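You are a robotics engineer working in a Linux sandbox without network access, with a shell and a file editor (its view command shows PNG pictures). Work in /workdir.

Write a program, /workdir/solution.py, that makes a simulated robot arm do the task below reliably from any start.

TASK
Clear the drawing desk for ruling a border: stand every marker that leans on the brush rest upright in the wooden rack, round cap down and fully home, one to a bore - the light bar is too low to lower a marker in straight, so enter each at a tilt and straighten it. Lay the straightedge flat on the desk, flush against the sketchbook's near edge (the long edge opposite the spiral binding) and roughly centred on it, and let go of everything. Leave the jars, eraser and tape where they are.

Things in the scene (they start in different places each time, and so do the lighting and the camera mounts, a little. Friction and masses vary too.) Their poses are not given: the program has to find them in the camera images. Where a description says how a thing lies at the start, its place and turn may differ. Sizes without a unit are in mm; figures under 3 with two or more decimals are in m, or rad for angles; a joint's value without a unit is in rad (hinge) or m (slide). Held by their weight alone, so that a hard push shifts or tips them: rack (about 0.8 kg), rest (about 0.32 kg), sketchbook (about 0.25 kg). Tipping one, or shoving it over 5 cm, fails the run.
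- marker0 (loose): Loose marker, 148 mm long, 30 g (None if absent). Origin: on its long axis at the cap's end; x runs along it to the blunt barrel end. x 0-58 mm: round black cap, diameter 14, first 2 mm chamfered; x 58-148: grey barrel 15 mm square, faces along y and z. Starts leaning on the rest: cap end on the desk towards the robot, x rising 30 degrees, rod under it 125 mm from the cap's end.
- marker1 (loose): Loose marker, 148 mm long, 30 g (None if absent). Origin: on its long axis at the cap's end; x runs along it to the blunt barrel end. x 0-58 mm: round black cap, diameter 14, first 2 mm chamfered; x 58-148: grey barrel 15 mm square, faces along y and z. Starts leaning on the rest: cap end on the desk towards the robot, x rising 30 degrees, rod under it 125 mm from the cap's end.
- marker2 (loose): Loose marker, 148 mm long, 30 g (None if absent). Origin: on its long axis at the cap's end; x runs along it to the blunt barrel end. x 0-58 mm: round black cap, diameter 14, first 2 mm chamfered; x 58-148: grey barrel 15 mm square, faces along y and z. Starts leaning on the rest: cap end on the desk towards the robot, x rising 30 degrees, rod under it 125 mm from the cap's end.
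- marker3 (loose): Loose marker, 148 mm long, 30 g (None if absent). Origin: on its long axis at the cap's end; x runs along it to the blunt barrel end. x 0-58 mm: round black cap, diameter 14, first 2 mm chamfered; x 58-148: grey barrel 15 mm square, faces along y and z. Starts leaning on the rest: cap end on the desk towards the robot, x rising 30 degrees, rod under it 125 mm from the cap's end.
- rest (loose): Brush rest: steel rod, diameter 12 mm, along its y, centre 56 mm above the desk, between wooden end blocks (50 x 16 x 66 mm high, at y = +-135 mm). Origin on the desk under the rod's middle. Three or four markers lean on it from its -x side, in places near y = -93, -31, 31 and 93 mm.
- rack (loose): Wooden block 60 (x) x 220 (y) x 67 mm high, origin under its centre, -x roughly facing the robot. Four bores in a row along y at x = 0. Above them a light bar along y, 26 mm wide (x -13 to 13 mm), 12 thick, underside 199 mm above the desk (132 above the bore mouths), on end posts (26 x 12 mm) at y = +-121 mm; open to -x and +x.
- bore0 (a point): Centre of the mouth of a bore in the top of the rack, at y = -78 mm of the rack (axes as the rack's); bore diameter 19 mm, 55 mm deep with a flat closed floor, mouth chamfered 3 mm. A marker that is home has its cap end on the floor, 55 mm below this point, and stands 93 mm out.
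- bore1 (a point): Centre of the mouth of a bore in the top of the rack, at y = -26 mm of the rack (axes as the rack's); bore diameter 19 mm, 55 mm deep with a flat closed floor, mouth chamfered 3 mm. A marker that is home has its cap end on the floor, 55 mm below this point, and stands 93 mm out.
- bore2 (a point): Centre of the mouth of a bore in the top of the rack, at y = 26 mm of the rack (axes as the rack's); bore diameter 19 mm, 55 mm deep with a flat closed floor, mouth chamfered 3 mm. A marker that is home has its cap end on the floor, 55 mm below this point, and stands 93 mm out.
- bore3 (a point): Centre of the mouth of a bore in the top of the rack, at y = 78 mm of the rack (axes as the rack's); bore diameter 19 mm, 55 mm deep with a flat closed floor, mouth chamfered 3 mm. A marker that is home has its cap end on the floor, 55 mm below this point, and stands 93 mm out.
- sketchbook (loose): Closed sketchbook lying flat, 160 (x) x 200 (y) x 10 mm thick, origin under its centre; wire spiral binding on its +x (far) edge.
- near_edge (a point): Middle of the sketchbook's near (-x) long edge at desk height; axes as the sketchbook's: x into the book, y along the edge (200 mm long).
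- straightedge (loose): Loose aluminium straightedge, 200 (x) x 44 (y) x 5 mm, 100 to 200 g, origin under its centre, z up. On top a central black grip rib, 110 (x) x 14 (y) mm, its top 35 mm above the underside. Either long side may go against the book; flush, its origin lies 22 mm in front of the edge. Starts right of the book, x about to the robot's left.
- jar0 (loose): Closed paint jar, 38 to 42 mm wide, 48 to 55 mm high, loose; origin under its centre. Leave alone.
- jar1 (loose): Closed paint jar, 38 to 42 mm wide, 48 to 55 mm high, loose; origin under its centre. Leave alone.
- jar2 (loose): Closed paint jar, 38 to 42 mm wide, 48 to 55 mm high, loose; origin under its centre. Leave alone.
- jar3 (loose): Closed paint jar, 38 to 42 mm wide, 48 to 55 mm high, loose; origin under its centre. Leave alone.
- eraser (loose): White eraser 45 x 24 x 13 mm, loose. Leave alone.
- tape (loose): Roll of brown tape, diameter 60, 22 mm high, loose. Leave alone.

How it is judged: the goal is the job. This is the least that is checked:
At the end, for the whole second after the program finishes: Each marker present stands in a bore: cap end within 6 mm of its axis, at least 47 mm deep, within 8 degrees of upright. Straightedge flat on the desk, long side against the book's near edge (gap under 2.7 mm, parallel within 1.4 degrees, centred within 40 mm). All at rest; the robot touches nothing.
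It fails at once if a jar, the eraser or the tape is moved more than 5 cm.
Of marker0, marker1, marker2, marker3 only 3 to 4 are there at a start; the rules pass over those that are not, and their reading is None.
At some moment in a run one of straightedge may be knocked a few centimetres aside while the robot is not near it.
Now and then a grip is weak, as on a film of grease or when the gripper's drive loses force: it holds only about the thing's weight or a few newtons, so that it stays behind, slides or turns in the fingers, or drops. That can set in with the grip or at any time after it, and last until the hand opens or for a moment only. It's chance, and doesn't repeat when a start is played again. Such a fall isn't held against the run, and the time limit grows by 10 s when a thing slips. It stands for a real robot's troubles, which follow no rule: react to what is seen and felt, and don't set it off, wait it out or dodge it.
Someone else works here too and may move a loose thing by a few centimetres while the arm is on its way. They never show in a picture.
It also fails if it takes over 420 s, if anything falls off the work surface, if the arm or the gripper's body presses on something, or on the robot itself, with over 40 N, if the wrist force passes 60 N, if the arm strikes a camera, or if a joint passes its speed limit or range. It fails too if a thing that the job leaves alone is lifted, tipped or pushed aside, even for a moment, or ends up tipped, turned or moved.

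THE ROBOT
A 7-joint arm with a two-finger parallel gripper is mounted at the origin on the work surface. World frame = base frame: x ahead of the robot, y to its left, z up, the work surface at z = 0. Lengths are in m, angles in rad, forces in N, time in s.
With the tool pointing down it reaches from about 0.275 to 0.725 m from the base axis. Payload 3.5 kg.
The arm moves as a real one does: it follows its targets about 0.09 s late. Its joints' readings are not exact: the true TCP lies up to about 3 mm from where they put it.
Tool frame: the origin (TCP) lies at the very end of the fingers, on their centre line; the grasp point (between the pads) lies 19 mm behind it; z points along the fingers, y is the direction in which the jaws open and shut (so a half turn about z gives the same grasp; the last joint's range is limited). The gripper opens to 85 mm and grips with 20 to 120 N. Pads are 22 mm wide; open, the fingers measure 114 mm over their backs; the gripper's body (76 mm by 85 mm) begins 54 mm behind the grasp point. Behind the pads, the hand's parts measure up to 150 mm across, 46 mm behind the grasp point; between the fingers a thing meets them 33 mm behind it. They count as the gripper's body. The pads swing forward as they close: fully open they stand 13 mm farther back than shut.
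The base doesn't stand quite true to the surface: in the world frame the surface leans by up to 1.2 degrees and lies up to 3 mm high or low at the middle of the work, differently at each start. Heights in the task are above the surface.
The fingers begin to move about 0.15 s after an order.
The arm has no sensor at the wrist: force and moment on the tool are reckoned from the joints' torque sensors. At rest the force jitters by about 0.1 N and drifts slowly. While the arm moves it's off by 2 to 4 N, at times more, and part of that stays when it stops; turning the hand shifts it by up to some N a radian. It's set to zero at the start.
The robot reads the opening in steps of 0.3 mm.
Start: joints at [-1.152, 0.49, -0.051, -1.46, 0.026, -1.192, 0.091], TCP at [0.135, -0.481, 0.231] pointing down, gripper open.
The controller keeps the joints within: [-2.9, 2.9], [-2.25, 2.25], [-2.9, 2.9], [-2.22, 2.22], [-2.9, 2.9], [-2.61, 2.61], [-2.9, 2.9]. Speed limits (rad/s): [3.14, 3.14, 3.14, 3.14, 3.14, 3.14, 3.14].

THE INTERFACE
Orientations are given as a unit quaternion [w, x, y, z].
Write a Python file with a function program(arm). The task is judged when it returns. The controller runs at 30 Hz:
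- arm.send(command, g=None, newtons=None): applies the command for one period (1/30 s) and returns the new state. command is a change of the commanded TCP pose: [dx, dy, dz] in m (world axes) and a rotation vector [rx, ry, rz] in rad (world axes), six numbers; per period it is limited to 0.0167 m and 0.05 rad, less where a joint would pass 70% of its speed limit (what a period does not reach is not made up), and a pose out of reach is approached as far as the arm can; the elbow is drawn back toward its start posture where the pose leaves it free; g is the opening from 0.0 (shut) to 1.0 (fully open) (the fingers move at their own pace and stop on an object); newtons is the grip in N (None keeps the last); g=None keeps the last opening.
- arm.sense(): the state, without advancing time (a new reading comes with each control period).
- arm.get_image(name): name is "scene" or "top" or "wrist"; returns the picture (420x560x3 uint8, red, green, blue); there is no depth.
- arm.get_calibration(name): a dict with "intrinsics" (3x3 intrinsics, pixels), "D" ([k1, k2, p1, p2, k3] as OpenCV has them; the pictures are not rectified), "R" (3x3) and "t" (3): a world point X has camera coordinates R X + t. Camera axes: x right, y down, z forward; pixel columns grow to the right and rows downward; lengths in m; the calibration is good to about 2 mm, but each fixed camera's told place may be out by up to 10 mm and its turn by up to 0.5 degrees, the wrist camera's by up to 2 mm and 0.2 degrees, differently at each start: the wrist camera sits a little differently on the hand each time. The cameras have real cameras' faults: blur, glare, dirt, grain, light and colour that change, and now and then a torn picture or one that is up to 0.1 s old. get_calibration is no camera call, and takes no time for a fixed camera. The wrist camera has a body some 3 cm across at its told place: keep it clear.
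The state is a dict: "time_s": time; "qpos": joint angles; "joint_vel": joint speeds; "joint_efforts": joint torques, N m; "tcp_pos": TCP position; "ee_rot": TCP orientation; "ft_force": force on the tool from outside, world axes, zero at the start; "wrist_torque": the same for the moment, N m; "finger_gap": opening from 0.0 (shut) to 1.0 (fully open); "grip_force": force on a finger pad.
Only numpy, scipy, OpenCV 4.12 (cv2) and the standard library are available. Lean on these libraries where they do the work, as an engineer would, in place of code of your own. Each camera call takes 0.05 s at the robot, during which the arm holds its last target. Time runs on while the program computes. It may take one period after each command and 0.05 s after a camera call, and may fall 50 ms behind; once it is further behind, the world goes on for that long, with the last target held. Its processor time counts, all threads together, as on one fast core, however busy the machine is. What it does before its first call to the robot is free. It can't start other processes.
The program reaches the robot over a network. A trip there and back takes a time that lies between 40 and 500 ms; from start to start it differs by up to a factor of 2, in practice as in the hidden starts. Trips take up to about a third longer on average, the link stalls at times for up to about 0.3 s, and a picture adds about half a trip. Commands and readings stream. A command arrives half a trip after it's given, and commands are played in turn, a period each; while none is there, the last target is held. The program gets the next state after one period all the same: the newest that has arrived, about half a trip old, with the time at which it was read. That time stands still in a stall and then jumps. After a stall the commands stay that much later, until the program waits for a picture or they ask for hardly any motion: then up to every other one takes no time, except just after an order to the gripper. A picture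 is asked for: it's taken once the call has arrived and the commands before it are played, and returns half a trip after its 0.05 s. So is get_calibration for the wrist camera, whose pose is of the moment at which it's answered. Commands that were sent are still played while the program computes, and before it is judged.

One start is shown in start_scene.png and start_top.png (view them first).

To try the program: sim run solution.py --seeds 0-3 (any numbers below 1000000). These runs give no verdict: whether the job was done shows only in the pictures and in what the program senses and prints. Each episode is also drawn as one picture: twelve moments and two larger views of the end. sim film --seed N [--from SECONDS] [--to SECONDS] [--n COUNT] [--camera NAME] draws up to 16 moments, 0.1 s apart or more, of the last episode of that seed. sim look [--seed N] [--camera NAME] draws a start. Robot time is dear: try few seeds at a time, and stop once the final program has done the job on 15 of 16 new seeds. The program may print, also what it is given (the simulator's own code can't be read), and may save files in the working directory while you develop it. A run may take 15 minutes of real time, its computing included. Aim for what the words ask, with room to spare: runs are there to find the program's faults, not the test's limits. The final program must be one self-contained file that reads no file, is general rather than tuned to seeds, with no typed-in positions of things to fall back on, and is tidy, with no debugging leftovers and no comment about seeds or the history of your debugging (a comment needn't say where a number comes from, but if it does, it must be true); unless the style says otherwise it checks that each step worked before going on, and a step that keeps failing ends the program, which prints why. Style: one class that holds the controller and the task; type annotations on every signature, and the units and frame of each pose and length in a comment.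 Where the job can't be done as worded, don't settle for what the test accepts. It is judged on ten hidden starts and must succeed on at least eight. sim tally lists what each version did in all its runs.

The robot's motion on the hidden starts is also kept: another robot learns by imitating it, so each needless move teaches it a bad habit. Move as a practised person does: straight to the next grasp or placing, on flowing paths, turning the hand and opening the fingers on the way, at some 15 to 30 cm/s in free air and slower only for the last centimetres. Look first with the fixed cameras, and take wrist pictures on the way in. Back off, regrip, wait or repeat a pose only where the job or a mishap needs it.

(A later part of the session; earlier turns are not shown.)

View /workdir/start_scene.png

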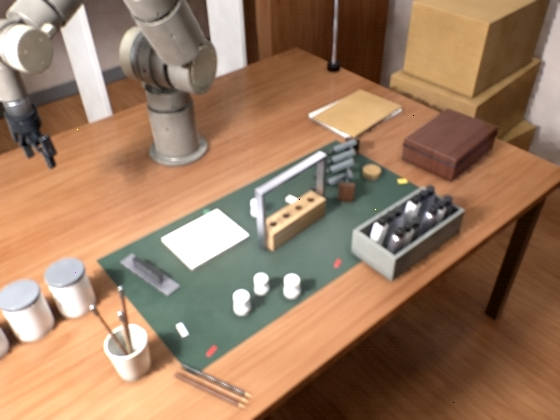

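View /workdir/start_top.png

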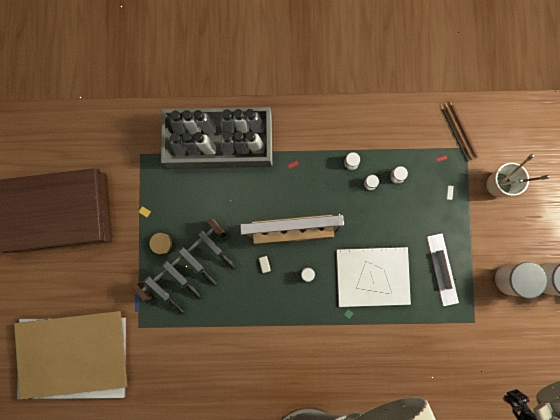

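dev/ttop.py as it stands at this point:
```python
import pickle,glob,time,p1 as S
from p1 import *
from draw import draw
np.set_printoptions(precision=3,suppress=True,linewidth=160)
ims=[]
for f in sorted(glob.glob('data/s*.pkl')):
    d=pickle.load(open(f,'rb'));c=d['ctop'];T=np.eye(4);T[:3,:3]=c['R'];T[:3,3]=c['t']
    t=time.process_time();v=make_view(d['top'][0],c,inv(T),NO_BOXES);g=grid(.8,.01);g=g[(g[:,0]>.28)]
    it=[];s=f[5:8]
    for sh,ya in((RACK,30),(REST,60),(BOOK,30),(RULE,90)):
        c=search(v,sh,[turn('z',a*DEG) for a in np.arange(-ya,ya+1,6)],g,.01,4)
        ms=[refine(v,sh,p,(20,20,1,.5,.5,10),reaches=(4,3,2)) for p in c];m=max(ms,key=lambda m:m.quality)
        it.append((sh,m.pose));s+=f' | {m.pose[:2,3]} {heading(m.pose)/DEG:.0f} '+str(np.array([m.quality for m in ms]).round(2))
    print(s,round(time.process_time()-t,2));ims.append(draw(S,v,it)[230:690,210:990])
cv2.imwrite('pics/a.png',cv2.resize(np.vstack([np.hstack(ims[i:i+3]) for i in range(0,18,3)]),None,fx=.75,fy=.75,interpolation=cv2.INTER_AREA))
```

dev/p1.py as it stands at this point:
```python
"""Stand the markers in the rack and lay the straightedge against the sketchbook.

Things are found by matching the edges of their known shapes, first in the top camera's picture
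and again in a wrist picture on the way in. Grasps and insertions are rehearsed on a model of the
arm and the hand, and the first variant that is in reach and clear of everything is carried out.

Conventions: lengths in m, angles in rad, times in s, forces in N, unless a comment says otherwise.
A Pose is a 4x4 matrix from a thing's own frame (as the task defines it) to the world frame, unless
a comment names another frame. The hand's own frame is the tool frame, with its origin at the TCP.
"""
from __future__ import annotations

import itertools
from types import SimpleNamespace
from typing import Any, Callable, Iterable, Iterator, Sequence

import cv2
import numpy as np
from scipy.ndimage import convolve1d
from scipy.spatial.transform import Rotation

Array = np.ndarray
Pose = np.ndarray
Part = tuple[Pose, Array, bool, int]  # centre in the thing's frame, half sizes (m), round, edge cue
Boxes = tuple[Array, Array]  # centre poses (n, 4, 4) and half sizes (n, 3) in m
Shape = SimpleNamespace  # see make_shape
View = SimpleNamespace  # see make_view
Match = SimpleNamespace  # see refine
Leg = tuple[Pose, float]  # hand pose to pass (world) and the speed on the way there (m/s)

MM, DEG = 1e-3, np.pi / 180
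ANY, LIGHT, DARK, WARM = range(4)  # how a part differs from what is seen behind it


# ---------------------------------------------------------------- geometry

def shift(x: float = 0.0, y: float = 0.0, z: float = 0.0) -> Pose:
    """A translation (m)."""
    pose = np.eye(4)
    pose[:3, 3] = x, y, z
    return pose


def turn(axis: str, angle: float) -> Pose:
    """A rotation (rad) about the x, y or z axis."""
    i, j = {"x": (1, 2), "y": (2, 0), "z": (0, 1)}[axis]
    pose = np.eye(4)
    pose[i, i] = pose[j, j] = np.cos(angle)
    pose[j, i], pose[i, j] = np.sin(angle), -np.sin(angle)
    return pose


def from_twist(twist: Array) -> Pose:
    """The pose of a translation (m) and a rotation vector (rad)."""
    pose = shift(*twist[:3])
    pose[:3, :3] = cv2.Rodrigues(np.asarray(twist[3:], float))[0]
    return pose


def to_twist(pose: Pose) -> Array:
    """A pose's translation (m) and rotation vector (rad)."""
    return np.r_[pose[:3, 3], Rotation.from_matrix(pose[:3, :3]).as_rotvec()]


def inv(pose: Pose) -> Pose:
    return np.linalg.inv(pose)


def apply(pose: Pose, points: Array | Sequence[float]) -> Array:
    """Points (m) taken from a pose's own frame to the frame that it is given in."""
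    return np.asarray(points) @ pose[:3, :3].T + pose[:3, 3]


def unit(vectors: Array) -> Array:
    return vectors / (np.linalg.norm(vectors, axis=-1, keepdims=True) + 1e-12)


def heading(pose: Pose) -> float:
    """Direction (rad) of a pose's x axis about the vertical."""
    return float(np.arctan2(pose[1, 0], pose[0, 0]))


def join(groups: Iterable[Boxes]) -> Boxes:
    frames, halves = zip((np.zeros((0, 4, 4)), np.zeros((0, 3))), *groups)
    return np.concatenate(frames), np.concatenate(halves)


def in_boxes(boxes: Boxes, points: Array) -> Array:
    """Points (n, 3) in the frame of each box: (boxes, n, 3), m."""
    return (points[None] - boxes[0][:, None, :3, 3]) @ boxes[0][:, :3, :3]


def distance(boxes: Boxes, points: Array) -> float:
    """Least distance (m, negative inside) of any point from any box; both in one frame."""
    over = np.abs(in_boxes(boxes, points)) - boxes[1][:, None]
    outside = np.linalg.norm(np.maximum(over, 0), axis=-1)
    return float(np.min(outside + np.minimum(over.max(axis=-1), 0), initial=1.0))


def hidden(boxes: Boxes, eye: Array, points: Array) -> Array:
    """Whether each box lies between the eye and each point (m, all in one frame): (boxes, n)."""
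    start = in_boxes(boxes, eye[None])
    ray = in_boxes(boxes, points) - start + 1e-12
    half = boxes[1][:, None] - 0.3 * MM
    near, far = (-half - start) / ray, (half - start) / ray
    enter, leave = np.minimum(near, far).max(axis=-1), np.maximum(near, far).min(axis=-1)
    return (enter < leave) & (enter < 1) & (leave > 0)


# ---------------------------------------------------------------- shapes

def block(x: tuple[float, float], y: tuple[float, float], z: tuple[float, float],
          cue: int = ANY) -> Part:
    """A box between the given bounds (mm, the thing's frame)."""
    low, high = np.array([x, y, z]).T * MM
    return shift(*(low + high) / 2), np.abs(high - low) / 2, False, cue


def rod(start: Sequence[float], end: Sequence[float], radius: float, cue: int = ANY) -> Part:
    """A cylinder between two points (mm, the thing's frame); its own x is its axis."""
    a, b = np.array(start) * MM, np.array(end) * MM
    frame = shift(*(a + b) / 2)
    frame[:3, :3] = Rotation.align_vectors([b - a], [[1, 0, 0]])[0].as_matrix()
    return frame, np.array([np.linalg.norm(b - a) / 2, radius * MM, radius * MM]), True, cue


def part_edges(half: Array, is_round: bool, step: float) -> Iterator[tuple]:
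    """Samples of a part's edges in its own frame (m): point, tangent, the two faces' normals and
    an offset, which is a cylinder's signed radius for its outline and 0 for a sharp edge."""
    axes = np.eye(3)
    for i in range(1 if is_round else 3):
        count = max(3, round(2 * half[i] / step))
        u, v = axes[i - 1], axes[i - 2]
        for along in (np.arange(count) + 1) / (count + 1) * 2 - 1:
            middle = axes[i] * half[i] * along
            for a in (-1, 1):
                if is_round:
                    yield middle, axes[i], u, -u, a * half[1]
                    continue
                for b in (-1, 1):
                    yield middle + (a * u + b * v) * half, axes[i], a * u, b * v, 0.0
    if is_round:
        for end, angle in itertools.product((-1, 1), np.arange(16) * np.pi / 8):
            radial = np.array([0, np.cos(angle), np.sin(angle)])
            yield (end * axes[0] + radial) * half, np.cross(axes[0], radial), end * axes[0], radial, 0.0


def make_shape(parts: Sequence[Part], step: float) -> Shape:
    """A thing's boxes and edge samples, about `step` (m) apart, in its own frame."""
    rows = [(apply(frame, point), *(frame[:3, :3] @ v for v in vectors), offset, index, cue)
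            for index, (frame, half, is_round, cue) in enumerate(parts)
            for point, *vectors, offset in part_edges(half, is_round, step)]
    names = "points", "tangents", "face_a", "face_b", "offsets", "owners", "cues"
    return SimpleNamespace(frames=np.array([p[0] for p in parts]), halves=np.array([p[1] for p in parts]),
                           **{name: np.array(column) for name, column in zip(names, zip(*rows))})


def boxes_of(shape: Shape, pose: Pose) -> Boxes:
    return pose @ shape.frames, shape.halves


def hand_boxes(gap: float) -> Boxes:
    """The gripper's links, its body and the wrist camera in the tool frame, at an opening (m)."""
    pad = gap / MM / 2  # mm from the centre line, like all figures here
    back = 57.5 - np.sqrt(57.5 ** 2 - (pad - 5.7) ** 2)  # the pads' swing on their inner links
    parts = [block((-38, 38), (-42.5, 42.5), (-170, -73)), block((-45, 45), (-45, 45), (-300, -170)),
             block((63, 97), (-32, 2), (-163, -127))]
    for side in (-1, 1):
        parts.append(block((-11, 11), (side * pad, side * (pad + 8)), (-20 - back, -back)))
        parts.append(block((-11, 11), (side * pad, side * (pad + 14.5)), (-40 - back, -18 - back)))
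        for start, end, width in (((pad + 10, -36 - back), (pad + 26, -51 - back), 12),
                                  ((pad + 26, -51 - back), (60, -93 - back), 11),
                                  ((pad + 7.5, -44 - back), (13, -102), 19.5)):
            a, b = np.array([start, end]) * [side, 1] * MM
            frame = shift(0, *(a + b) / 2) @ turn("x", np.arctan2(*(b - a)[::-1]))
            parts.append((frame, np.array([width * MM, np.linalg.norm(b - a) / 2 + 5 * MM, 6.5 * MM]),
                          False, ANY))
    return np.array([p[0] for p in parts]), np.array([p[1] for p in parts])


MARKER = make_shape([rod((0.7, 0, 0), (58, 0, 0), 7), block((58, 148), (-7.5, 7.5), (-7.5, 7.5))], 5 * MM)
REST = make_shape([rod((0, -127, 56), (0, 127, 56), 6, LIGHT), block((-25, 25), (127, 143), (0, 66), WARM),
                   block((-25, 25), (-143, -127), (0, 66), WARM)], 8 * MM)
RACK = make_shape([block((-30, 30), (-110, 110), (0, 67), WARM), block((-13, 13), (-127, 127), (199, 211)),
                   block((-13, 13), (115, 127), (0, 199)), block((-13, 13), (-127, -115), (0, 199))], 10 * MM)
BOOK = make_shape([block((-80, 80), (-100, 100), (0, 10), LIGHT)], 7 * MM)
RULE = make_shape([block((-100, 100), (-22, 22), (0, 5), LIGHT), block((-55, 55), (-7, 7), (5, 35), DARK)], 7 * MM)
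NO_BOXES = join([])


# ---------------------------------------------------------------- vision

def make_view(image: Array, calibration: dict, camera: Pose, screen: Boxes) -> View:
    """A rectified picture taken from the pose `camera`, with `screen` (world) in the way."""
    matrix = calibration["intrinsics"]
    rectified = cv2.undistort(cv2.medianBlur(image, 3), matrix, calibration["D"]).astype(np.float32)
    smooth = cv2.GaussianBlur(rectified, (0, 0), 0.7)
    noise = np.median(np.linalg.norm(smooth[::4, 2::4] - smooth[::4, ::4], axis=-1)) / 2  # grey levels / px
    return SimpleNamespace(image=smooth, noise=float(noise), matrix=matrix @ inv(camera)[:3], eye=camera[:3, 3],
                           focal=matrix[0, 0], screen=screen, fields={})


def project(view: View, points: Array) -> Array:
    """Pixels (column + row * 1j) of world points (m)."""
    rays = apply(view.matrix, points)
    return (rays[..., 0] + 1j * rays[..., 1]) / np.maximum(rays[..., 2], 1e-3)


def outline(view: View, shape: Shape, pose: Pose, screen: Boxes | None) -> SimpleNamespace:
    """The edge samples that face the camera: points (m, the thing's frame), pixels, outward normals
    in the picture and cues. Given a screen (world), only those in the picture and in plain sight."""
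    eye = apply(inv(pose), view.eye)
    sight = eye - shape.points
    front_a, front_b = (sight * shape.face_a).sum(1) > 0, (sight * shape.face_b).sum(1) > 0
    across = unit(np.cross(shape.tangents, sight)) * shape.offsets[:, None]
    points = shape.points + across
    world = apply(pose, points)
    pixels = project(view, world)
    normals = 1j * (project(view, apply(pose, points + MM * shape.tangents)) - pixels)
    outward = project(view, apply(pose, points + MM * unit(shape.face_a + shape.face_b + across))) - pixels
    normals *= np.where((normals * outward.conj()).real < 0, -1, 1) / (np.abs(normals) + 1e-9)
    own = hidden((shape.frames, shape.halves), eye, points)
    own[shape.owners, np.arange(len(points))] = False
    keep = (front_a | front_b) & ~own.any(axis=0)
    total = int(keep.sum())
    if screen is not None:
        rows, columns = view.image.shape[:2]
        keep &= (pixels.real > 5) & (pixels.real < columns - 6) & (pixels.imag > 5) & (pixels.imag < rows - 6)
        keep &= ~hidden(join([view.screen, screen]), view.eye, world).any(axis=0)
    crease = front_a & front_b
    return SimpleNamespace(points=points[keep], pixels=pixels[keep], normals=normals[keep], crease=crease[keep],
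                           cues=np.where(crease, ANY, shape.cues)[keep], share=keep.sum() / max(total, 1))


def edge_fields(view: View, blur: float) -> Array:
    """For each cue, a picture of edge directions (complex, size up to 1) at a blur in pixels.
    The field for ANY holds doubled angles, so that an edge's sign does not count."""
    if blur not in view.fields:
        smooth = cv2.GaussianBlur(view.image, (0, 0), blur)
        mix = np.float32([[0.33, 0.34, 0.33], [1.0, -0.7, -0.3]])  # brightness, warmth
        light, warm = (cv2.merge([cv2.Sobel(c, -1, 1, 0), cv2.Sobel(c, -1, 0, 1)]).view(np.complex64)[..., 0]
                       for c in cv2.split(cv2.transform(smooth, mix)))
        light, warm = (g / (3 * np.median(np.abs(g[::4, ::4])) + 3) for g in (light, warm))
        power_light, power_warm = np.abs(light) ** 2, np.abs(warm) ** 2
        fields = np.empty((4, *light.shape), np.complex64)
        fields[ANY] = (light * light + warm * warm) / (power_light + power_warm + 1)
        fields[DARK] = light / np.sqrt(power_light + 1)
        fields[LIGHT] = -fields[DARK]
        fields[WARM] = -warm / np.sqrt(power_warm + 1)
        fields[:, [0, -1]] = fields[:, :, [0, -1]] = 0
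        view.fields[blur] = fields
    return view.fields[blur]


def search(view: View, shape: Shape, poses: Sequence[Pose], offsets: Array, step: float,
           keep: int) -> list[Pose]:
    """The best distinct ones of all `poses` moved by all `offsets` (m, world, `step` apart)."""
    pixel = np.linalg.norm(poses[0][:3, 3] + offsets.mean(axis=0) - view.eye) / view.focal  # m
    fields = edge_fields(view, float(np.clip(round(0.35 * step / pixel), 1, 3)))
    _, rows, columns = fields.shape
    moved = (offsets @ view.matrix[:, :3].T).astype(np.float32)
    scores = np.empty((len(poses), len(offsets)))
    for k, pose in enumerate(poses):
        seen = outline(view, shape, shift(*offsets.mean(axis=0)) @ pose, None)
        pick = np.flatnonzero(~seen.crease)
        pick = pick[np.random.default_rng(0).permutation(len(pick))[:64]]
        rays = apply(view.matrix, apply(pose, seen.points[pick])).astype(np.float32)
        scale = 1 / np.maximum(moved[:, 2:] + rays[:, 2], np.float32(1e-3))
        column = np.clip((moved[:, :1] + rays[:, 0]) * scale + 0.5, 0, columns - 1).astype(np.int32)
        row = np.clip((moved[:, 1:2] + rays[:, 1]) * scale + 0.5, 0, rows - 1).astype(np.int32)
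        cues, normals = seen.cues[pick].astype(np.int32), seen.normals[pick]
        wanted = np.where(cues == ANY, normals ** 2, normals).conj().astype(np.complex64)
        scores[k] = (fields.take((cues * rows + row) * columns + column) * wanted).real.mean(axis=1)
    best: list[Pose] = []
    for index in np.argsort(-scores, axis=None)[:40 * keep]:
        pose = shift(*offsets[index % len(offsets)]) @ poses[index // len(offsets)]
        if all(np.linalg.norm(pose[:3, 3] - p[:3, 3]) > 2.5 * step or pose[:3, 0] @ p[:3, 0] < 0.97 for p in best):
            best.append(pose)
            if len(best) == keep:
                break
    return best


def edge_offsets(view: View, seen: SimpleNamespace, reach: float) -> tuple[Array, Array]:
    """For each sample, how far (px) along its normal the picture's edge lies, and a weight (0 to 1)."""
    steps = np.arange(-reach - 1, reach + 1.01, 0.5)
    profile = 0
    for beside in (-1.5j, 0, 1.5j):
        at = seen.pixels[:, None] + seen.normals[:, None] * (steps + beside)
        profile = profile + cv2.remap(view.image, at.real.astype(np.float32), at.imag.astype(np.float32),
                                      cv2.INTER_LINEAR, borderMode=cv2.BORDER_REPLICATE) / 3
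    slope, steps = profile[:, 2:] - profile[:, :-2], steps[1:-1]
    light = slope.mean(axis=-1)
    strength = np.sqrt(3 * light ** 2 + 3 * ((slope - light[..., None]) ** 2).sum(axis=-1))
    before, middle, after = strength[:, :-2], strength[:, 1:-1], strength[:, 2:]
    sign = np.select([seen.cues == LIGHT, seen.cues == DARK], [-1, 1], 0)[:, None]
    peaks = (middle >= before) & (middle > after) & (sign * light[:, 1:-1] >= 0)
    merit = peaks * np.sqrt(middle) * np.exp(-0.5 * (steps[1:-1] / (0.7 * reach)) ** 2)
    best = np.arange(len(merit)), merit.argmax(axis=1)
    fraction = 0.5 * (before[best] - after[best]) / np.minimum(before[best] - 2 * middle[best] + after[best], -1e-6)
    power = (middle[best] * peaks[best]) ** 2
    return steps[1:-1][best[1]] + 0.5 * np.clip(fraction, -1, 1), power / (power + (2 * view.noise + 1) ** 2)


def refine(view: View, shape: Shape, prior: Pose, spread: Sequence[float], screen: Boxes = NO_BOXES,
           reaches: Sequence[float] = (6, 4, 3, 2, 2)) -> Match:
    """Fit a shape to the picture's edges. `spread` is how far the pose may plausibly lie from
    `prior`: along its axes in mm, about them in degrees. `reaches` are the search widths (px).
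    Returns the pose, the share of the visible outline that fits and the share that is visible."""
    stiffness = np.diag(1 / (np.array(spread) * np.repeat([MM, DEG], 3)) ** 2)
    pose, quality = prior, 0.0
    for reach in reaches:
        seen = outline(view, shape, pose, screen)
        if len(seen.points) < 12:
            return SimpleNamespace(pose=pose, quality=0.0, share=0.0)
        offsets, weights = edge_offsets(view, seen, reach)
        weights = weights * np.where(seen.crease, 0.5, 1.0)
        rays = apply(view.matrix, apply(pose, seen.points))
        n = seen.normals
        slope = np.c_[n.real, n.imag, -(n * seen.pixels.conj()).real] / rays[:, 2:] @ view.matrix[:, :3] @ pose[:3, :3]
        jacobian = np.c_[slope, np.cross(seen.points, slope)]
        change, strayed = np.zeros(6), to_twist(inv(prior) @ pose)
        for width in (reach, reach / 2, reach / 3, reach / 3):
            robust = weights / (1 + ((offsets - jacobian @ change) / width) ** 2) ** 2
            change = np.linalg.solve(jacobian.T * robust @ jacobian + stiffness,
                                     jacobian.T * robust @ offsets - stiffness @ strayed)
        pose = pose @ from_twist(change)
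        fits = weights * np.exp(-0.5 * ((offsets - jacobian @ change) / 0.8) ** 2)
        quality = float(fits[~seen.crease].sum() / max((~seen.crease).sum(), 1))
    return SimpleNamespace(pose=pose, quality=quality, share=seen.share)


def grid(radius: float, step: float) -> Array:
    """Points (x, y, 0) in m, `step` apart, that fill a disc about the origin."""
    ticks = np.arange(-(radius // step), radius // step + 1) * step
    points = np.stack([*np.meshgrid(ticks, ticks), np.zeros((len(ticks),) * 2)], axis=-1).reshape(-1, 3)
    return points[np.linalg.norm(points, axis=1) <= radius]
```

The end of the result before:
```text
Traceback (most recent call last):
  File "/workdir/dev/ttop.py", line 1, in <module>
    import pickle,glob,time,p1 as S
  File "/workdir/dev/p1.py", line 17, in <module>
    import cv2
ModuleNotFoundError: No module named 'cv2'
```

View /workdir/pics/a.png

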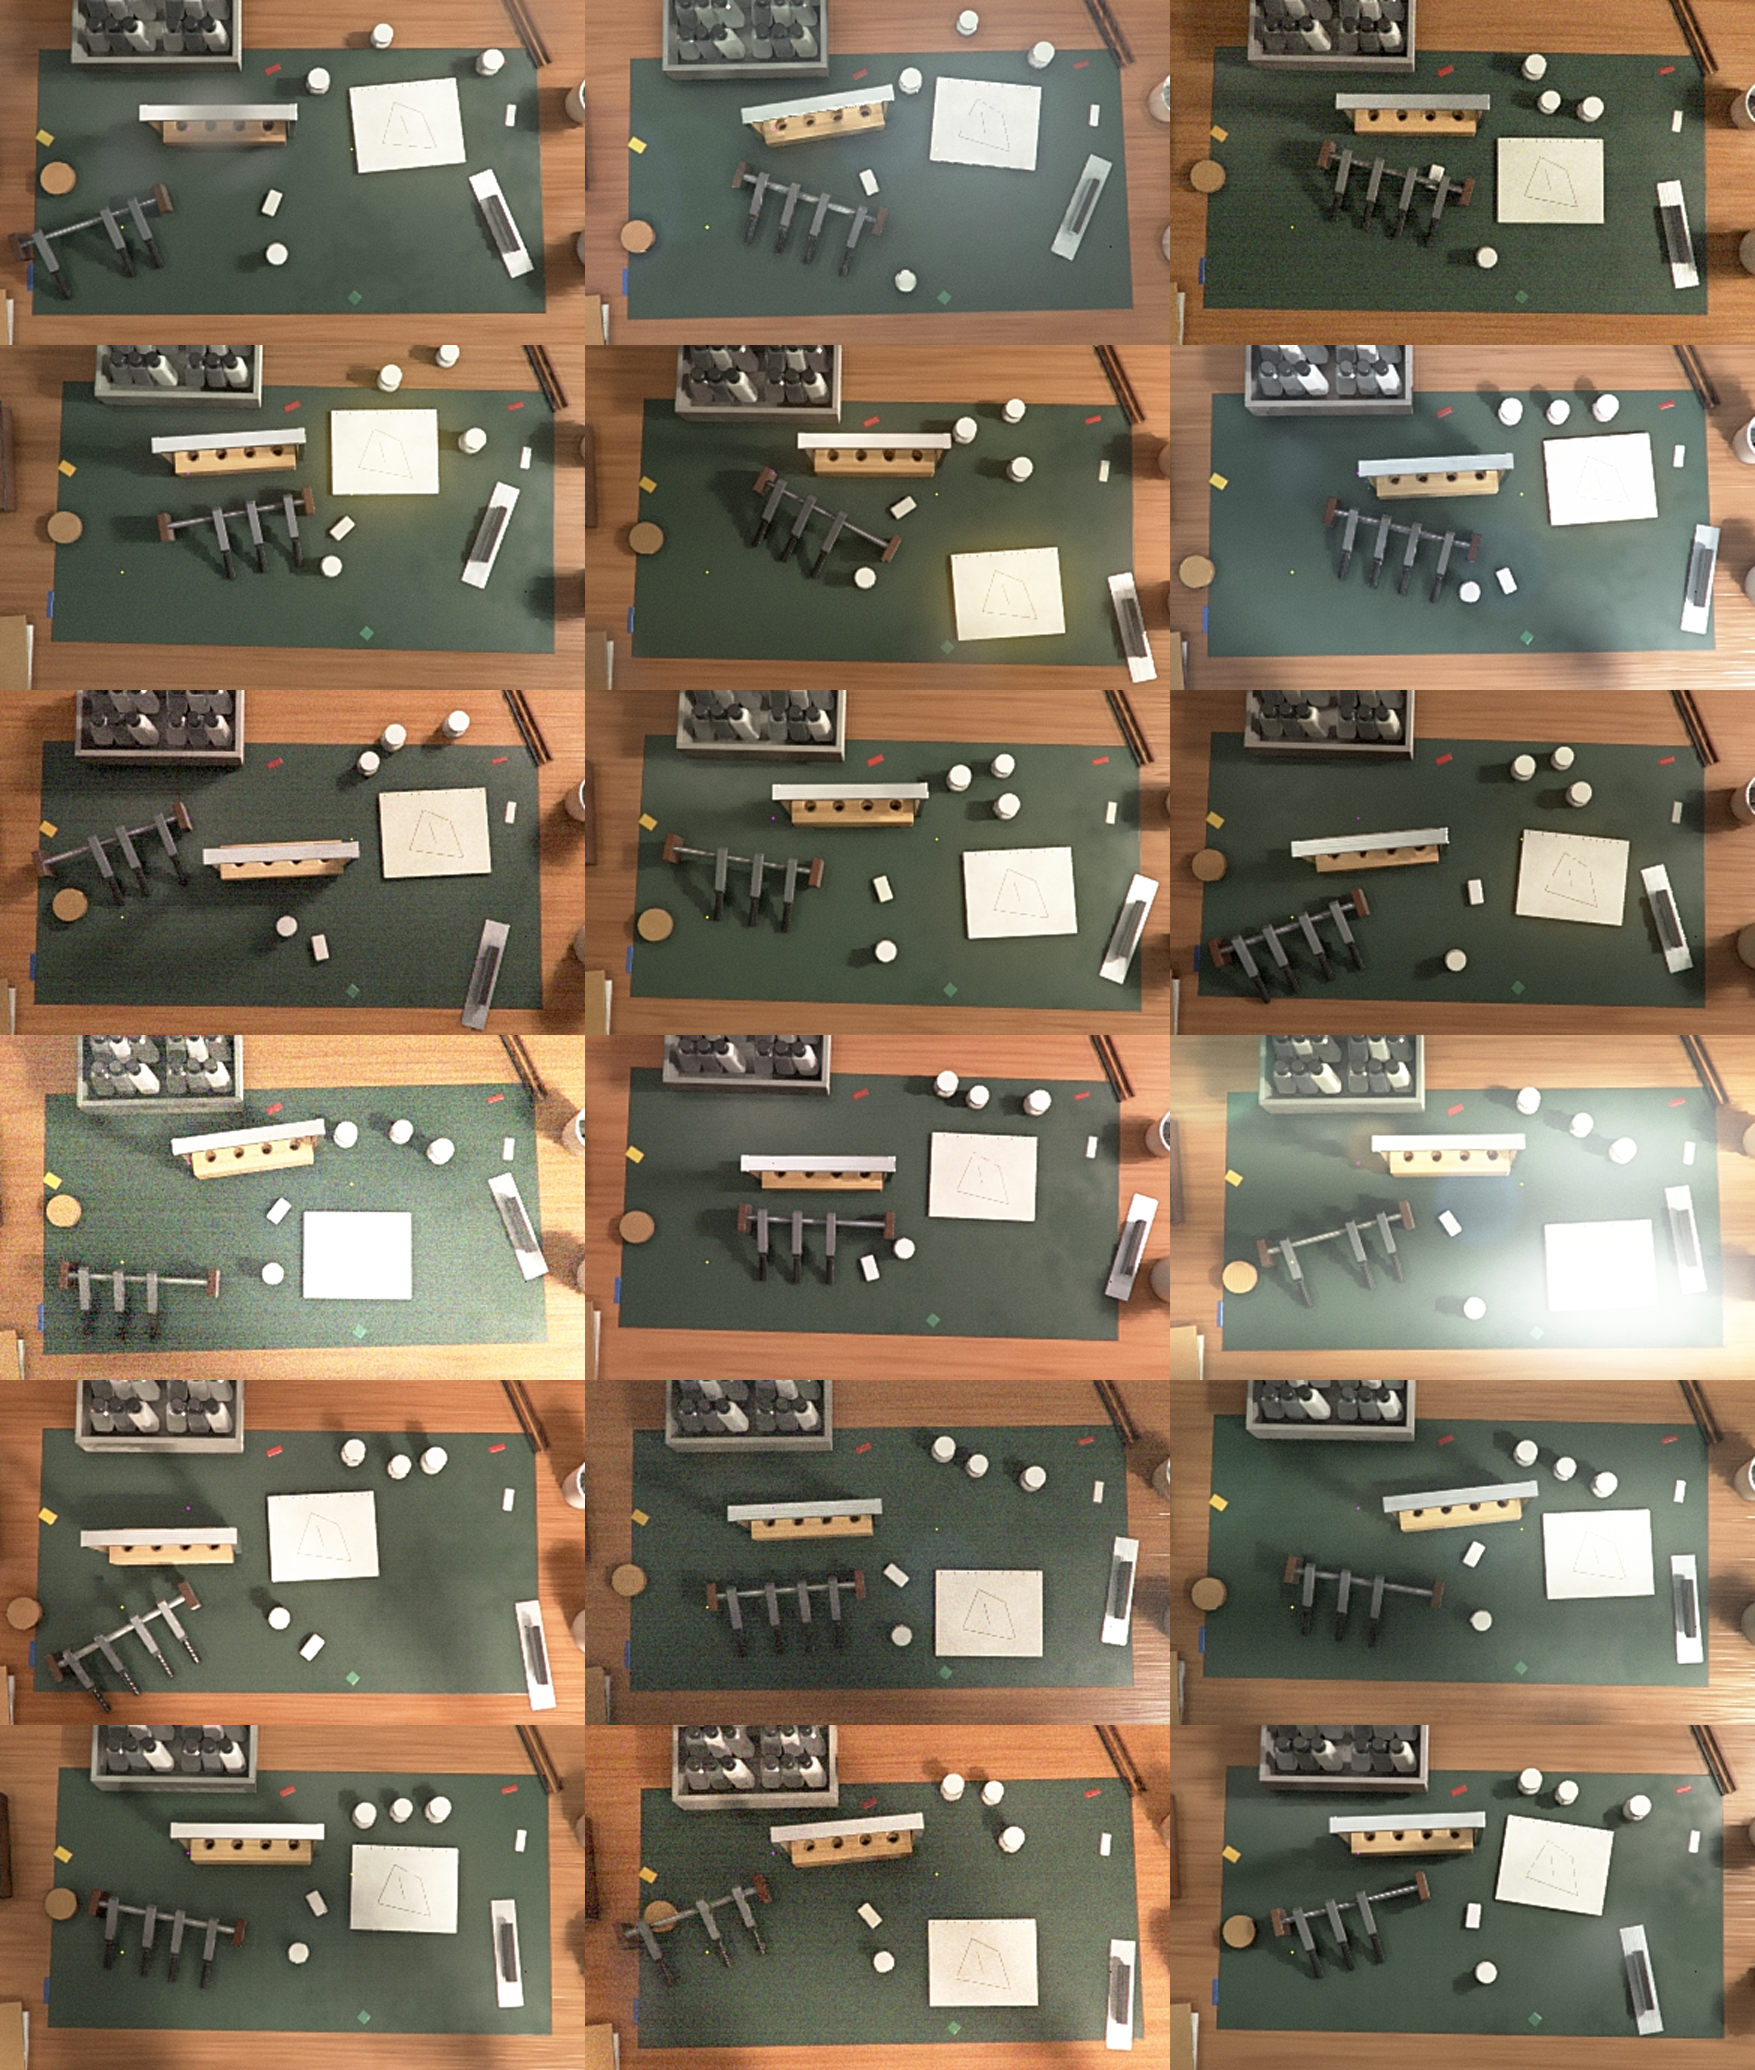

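```bash
cd /workdir; export OMP_NUM_THREADS=1 OPENBLAS_NUM_THREADS=1; python3 dev/ttop.py
```

```text
s00 | [0.683 0.118] -1 [0.44 0.61 0.22 0.4 ] | [0.508 0.363] 19 [0.27 0.29 0.52 0.62] | [ 0.686 -0.222] 5 [0.97 0.36 0.5  0.42] | [ 0.5   -0.393] 21 [0.83 0.6  0.39 0.37] 0.48
s01 | [0.701 0.073] 8 [0.57 0.42 0.37 0.43] | [0.541 0.141] -20 [0.71 0.33 0.37 0.3 ] | [ 0.679 -0.191] -7 [0.93 0.43 0.48 0.47] | [ 0.517 -0.368] -25 [0.78 0.56 0.55 0.33] 0.36
s02 | [0.703 0.086] 0 [0.55 0.35 0.31 0.37] | [0.597 0.12 ] -14 [0.58 0.44 0.33 0.31] | [ 0.591 -0.172] 0 [0.95 0.46 0.52 0.43] | [ 0.492 -0.414] 10 [0.9  0.64 0.35 0.58] 0.36
s03 | [0.688 0.125] 5 [0.41 0.44 0.58 0.31] | [0.577 0.119] 12 [0.59 0.39 0.53 0.42] | [ 0.705 -0.157] 2 [0.94 0.54 0.46 0.44] | [ 0.551 -0.361] -20 [0.82 0.6  0.6  0.53] 0.38
s04 | [0.788 0.047] 0 [0.39 0.34 0.35 0.52] | [0.598 0.108] -27 [0.62 0.53 0.39 0.41] | [ 0.454 -0.231] 5 [0.95 0.5  0.48 0.46] | [ 0.393 -0.464] 13 [0.83 0.66 0.32 0.33] 0.36
s05 | [ 0.31  -0.478] 1 [0.44 0.45 0.36 0.32] | [0.562 0.108] -15 [0.67 0.37 0.3  0.43] | [ 0.652 -0.264] 4 [0.94 0.28 0.33 0.46] | [ 0.48  -0.449] -11 [0.62 0.6  0.24 0.36] 0.35
s06 | [0.602 0.01 ] 4 [0.67 0.38 0.58 0.39] | [0.632 0.326] 19 [0.31 0.36 0.5  0.29] | [ 0.659 -0.28 ] 4 [0.95 0.51 0.41 0.38] | [ 0.411 -0.38 ] -14 [0.66 0.6  0.46 0.47] 0.34
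s07 | [0.692 0.066] 2 [0.48 0.71 0.39 0.42] | [0.588 0.263] -8 [0.61 0.41 0.38 0.5 ] | [ 0.546 -0.249] 5 [0.95 0.4  0.54 0.4 ] | [ 0.485 -0.451] -20 [0.82 0.57 0.6  0.22] 0.35
s08 | [0.612 0.142] 6 [0.72 0.48 0.47 0.38] | [0.465 0.298] 21 [0.68 0.54 0.43 0.42] | [ 0.57  -0.225] -5 [0.96 0.43 0.5  0.54] | [ 0.496 -0.406] 16 [0.86 0.62 0.52 0.53] 0.36
s09 | [0.714 0.029] 7 [0.42 0.37 0.39 0.47] | [0.48  0.288] -5 [0.68 0.43 0.27 0.38] | [ 0.513 -0.115] -3 [0.72 0.33 0.44 0.4 ] | [ 0.561 -0.426] 18 [0.78 0.54 0.5  0.49] 0.35
s10 | [0.634 0.113] 1 [0.56 0.44 0.47 0.4 ] | [0.541 0.105] -2 [0.68 0.31 0.45 0.33] | [ 0.634 -0.207] -1 [0.96 0.47 0.49 0.4 ] | [ 0.506 -0.492] -16 [0.83 0.49 0.51 0.48] 0.36
s11 | [0.677 0.039] 0 [0.69 0.49 0.46 0.47] | [0.535 0.25 ] 16 [0.65 0.52 0.32 0.4 ] | [ 0.476 -0.243] 2 [0.69 0.52 0.48 0.46] | [0.296 0.256] -90 [0.5  0.48 0.25 0.51] 0.35
s12 | [0.603 0.226] 1 [0.74 0.35 0.44 0.45] | [0.449 0.308] 29 [0.71 0.45 0.5  0.44] | [ 0.627 -0.056] 3 [0.93 0.43 0.47 0.33] | [ 0.384 -0.457] 8 [0.57 0.62 0.44 0.42] 0.34
s13 | [0.66  0.132] 2 [0.65 0.48 0.49 0.48] | [0.527 0.18 ] 4 [0.63 0.36 0.43 0.29] | [ 0.481 -0.198] -1 [0.96 0.48 0.47 0.52] | [ 0.52  -0.449] -9 [0.86 0.57 0.54 0.41] 0.35
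s14 | [ 0.638 -0.086] 6 [0.41 0.43 0.32 0.41] | [0.51 0.18] -8 [0.7  0.38 0.38 0.23] | [ 0.575 -0.256] 4 [0.92 0.44 0.48 0.49] | [ 0.476 -0.426] 4 [0.87 0.51 0.57 0.6 ] 0.37
s15 | [0.682 0.099] -0 [0.62 0.45 0.43 0.44] | [0.538 0.251] -10 [0.75 0.41 0.27 0.5 ] | [ 0.602 -0.189] -1 [0.96 0.47 0.45 0.37] | [ 0.483 -0.383] 4 [0.83 0.59 0.5  0.54] 0.37
s16 | [0.701 0.056] 4 [0.45 0.71 0.52 0.33] | [0.324 0.336] -0 [0.45 0.49 0.4  0.44] | [ 0.474 -0.187] -1 [0.91 0.41 0.4  0.47] | [ 0.409 -0.445] -6 [0.55 0.81 0.49 0.39] 0.34
s17 | [0.681 0.138] -8 [0.45 0.47 0.31 0.39] | [0.556 0.232] 15 [0.63 0.35 0.47 0.4 ] | [ 0.638 -0.144] -8 [0.98 0.46 0.51 0.44] | [ 0.426 -0.307] 11 [0.82 0.65 0.32 0.3 ] 0.33
```

```bash
cd /workdir; python3 - <<'E'
s=open('dev/p1.py').read()
s=s.replace('''    normals *= np.where((normals * outward.conj()).real < 0, -1, 1) / (np.abs(normals) + 1e-9)
''','''    lengths = np.abs(normals) + 1e-9
    normals *= np.where((normals * outward.conj()).real < 0, -1, 1) / lengths
''')
s=s.replace('''    total = int(keep.sum())
''','''    total = lengths[keep].sum()
''')
s=s.replace('''cues=np.where(crease, ANY, shape.cues)[keep], share=keep.sum() / max(total, 1))''','''cues=np.where(crease, ANY, shape.cues)[keep], lengths=lengths[keep],
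                           share=lengths[keep].sum() / total)''')
s=s.replace('''        pick = np.flatnonzero(~seen.crease)
        pick = pick[np.random.default_rng(0).permutation(len(pick))[:64]]
''','''        run = np.cumsum(seen.lengths * ~seen.crease)
        pick = np.searchsorted(run, (np.arange(64) + 0.5) / 64 * run[-1])
''')
s=s.replace('''        cues, normals = seen.cues[pick].astype(np.int32), seen.normals[pick]
        wanted = np.where(cues == ANY, normals ** 2, normals).conj().astype(np.complex64)
        scores[k] = (fields.take((cues * rows + row) * columns + column) * wanted).real.mean(axis=1)
''','''        scores[k] = agreement(fields, seen.cues[pick], seen.normals[pick], column, row).mean(axis=1)
''')
s=s.replace('''        column = np.clip((moved[:, :1] + rays[:, 0]) * scale + 0.5, 0, columns - 1).astype(np.int32)
        row = np.clip((moved[:, 1:2] + rays[:, 1]) * scale + 0.5, 0, rows - 1).astype(np.int32)
''','''        column, row = (moved[:, :1] + rays[:, 0]) * scale, (moved[:, 1:2] + rays[:, 1]) * scale
''').replace("    _, rows, columns = fields.shape\n","")
s=s.replace('''def search(''','''def agreement(fields: Array, cues: Array, normals: Array, column: Array, row: Array) -> Array:
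    """How well (-1 to 1) the picture's edges at the given pixels agree with the expected ones."""
    _, rows, columns = fields.shape
    column = np.clip(column + 0.5, 0, columns - 1).astype(np.int32)
    row = np.clip(row + 0.5, 0, rows - 1).astype(np.int32)
    wanted = np.where(cues == ANY, normals ** 2, normals).conj().astype(np.complex64)
    return (fields.take((cues.astype(np.int32) * rows + row) * columns + column) * wanted).real


def search(''')
s=s.replace('''        fits = weights * np.exp(-0.5 * ((offsets - jacobian @ change) / 0.8) ** 2)
        quality = float(fits[~seen.crease].sum() / max((~seen.crease).sum(), 1))
''','''    pixels = project(view, apply(pose, seen.points))
    fits = agreement(edge_fields(view, 1.0), seen.cues, seen.normals, pixels.real, pixels.imag)
    fits = np.minimum(fits, fits * np.exp(-0.5 * (offsets - jacobian @ change) ** 2))
    quality = float(np.average(fits, weights=seen.lengths * np.where(seen.crease, 0.1, 1)))
''').replace("pose, quality = prior, 0.0","pose = prior")
s=s.replace('''BOOK = make''','''RACK_TOP = make_shape([block((-30, 30), (-110, 110), (60, 67), WARM),
                       block((-13, 13), (-127, 127), (205, 211), LIGHT)], 8 * MM)
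BOOK = make''')
open('dev/p1.py','w').write(s)
E
sed -i 's/(RACK,30)/(RACK_TOP,30)/' dev/ttop.py; export OMP_NUM_THREADS=1 OPENBLAS_NUM_THREADS=1; python3 dev/ttop.py
```

View /workdir/pics/a.png

```text
s00 | [0.682 0.117] -0 [0.87 0.67 0.66 0.56] | [0.508 0.363] 19 [0.36 0.35 0.24 0.32] | [ 0.686 -0.222] 5 [0.98 0.48 0.4  0.48] | [ 0.5   -0.393] 21 [0.83 0.52 0.34 0.34] 0.49
s01 | [0.687 0.115] 8 [0.89 0.68 0.54 0.4 ] | [0.541 0.141] -20 [0.65 0.4  0.37 0.38] | [ 0.679 -0.191] -7 [0.96 0.47 0.41 0.28] | [ 0.517 -0.368] -25 [0.82 0.47 0.39 0.11] 0.34
s02 | [0.703 0.084] 0 [0.82 0.65 0.62 0.48] | [0.597 0.12 ] -14 [0.25 0.41 0.45 0.32] | [ 0.591 -0.172] 0 [0.97 0.31 0.46 0.45] | [ 0.492 -0.414] 10 [0.87 0.58 0.38 0.21] 0.34
s03 | [0.688 0.125] 5 [0.8  0.6  0.6  0.29] | [0.577 0.119] 12 [0.57 0.32 0.23 0.31] | [ 0.705 -0.157] 2 [0.96 0.49 0.46 0.17] | [ 0.551 -0.361] -20 [0.83 0.54 0.52 0.42] 0.32
s04 | [0.705 0.022] -0 [0.83 0.65 0.59 0.6 ] | [0.598 0.108] -27 [0.48 0.33 0.31 0.13] | [ 0.454 -0.231] 5 [0.98 0.48 0.5  0.4 ] | [ 0.393 -0.464] 13 [0.82 0.55 0.09 0.13] 0.33
s05 | [0.655 0.043] 2 [0.78 0.51 0.35 0.07] | [0.562 0.108] -15 [0.63 0.39 0.38 0.36] | [ 0.652 -0.264] 4 [0.96 0.47 0.45 0.42] | [ 0.48  -0.449] -11 [0.56 0.56 0.33 0.35] 0.33
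s06 | [0.599 0.01 ] 4 [0.67 0.83 0.58 0.57] | [0.632 0.326] 19 [0.4  0.17 0.2  0.17] | [ 0.659 -0.28 ] 4 [0.97 0.46 0.45 0.34] | [ 0.411 -0.38 ] -14 [0.62 0.57 0.4  0.36] 0.33
s07 | [0.692 0.064] 2 [0.81 0.62 0.6  0.5 ] | [0.588 0.263] -8 [0.39 0.6  0.18 0.34] | [ 0.546 -0.249] 5 [0.97 0.44 0.26 0.45] | [ 0.485 -0.451] -20 [0.84 0.49 0.39 0.22] 0.32
s08 | [0.608 0.142] 7 [0.88 0.71 0.61 0.71] | [0.465 0.298] 21 [0.36 0.37 0.65 0.32] | [ 0.57  -0.225] -5 [0.97 0.45 0.4  0.44] | [ 0.511 -0.402] 16 [0.64 0.57 0.4  0.37] 0.36
s09 | [0.351 0.177] -0 [0.28 0.26 0.3  0.26] | [0.48  0.288] -5 [0.64 0.31 0.23 0.28] | [ 0.513 -0.115] -3 [0.79 0.41 0.35 0.37] | [ 0.561 -0.426] 18 [0.75 0.47 0.25 0.33] 0.4
s10 | [0.63  0.096] 1 [0.86 0.72 0.65 0.66] | [0.541 0.105] -2 [0.61 0.37 0.29 0.33] | [ 0.634 -0.207] -1 [0.98 0.39 0.48 0.46] | [ 0.506 -0.492] -16 [0.85 0.32 0.39 0.4 ] 0.39
s11 | [0.669 0.039] 0 [0.7  0.48 0.54 0.07] | [0.535 0.25 ] 16 [0.63 0.33 0.32 0.31] | [ 0.476 -0.243] 2 [0.57 0.37 0.31 0.26] | [ 0.511 -0.409] 7 [0.46 0.37 0.41 0.37] 0.38
s12 | [0.598 0.224] 1 [0.89 0.66 0.75 0.52] | [0.449 0.308] 29 [0.67 0.36 0.35 0.33] | [ 0.627 -0.056] 3 [0.95 0.44 0.43 0.43] | [ 0.405 -0.455] 8 [0.78 0.22 0.55 0.22] 0.34
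s13 | [0.656 0.131] 2 [0.84 0.63 0.61 0.53] | [0.527 0.18 ] 4 [0.61 0.37 0.38 0.34] | [ 0.481 -0.198] -1 [0.98 0.48 0.44 0.32] | [ 0.52  -0.449] -9 [0.86 0.38 0.38 0.43] 0.33
s14 | [0.645 0.009] 8 [0.77 0.57 0.55 0.41] | [0.51 0.18] -8 [0.66 0.25 0.33 0.29] | [ 0.575 -0.256] 4 [0.94 0.38 0.42 0.47] | [ 0.476 -0.426] 4 [0.85 0.28 0.34 0.61] 0.34
s15 | [0.674 0.1  ] 0 [0.85 0.66 0.63 0.52] | [0.538 0.251] -10 [0.7  0.24 0.18 0.41] | [ 0.602 -0.189] -1 [0.98 0.48 0.45 0.4 ] | [ 0.483 -0.383] 4 [0.86 0.45 0.43 0.44] 0.34
s16 | [0.701 0.055] 4 [0.89 0.66 0.66 0.54] | [0.324 0.339] -0 [0.4  0.39 0.41 0.2 ] | [ 0.474 -0.187] -1 [0.95 0.37 0.46 0.41] | [ 0.409 -0.445] -6 [0.81 0.51 0.33 0.39] 0.34
s17 | [0.684 0.121] 3 [0.85 0.64 0.52 0.46] | [0.556 0.232] 15 [0.15 0.17 0.62 0.25] | [ 0.638 -0.144] -8 [0.99 0.39 0.46 0.45] | [ 0.426 -0.307] 11 [0.82 0.6  0.25 0.21] 0.35
```

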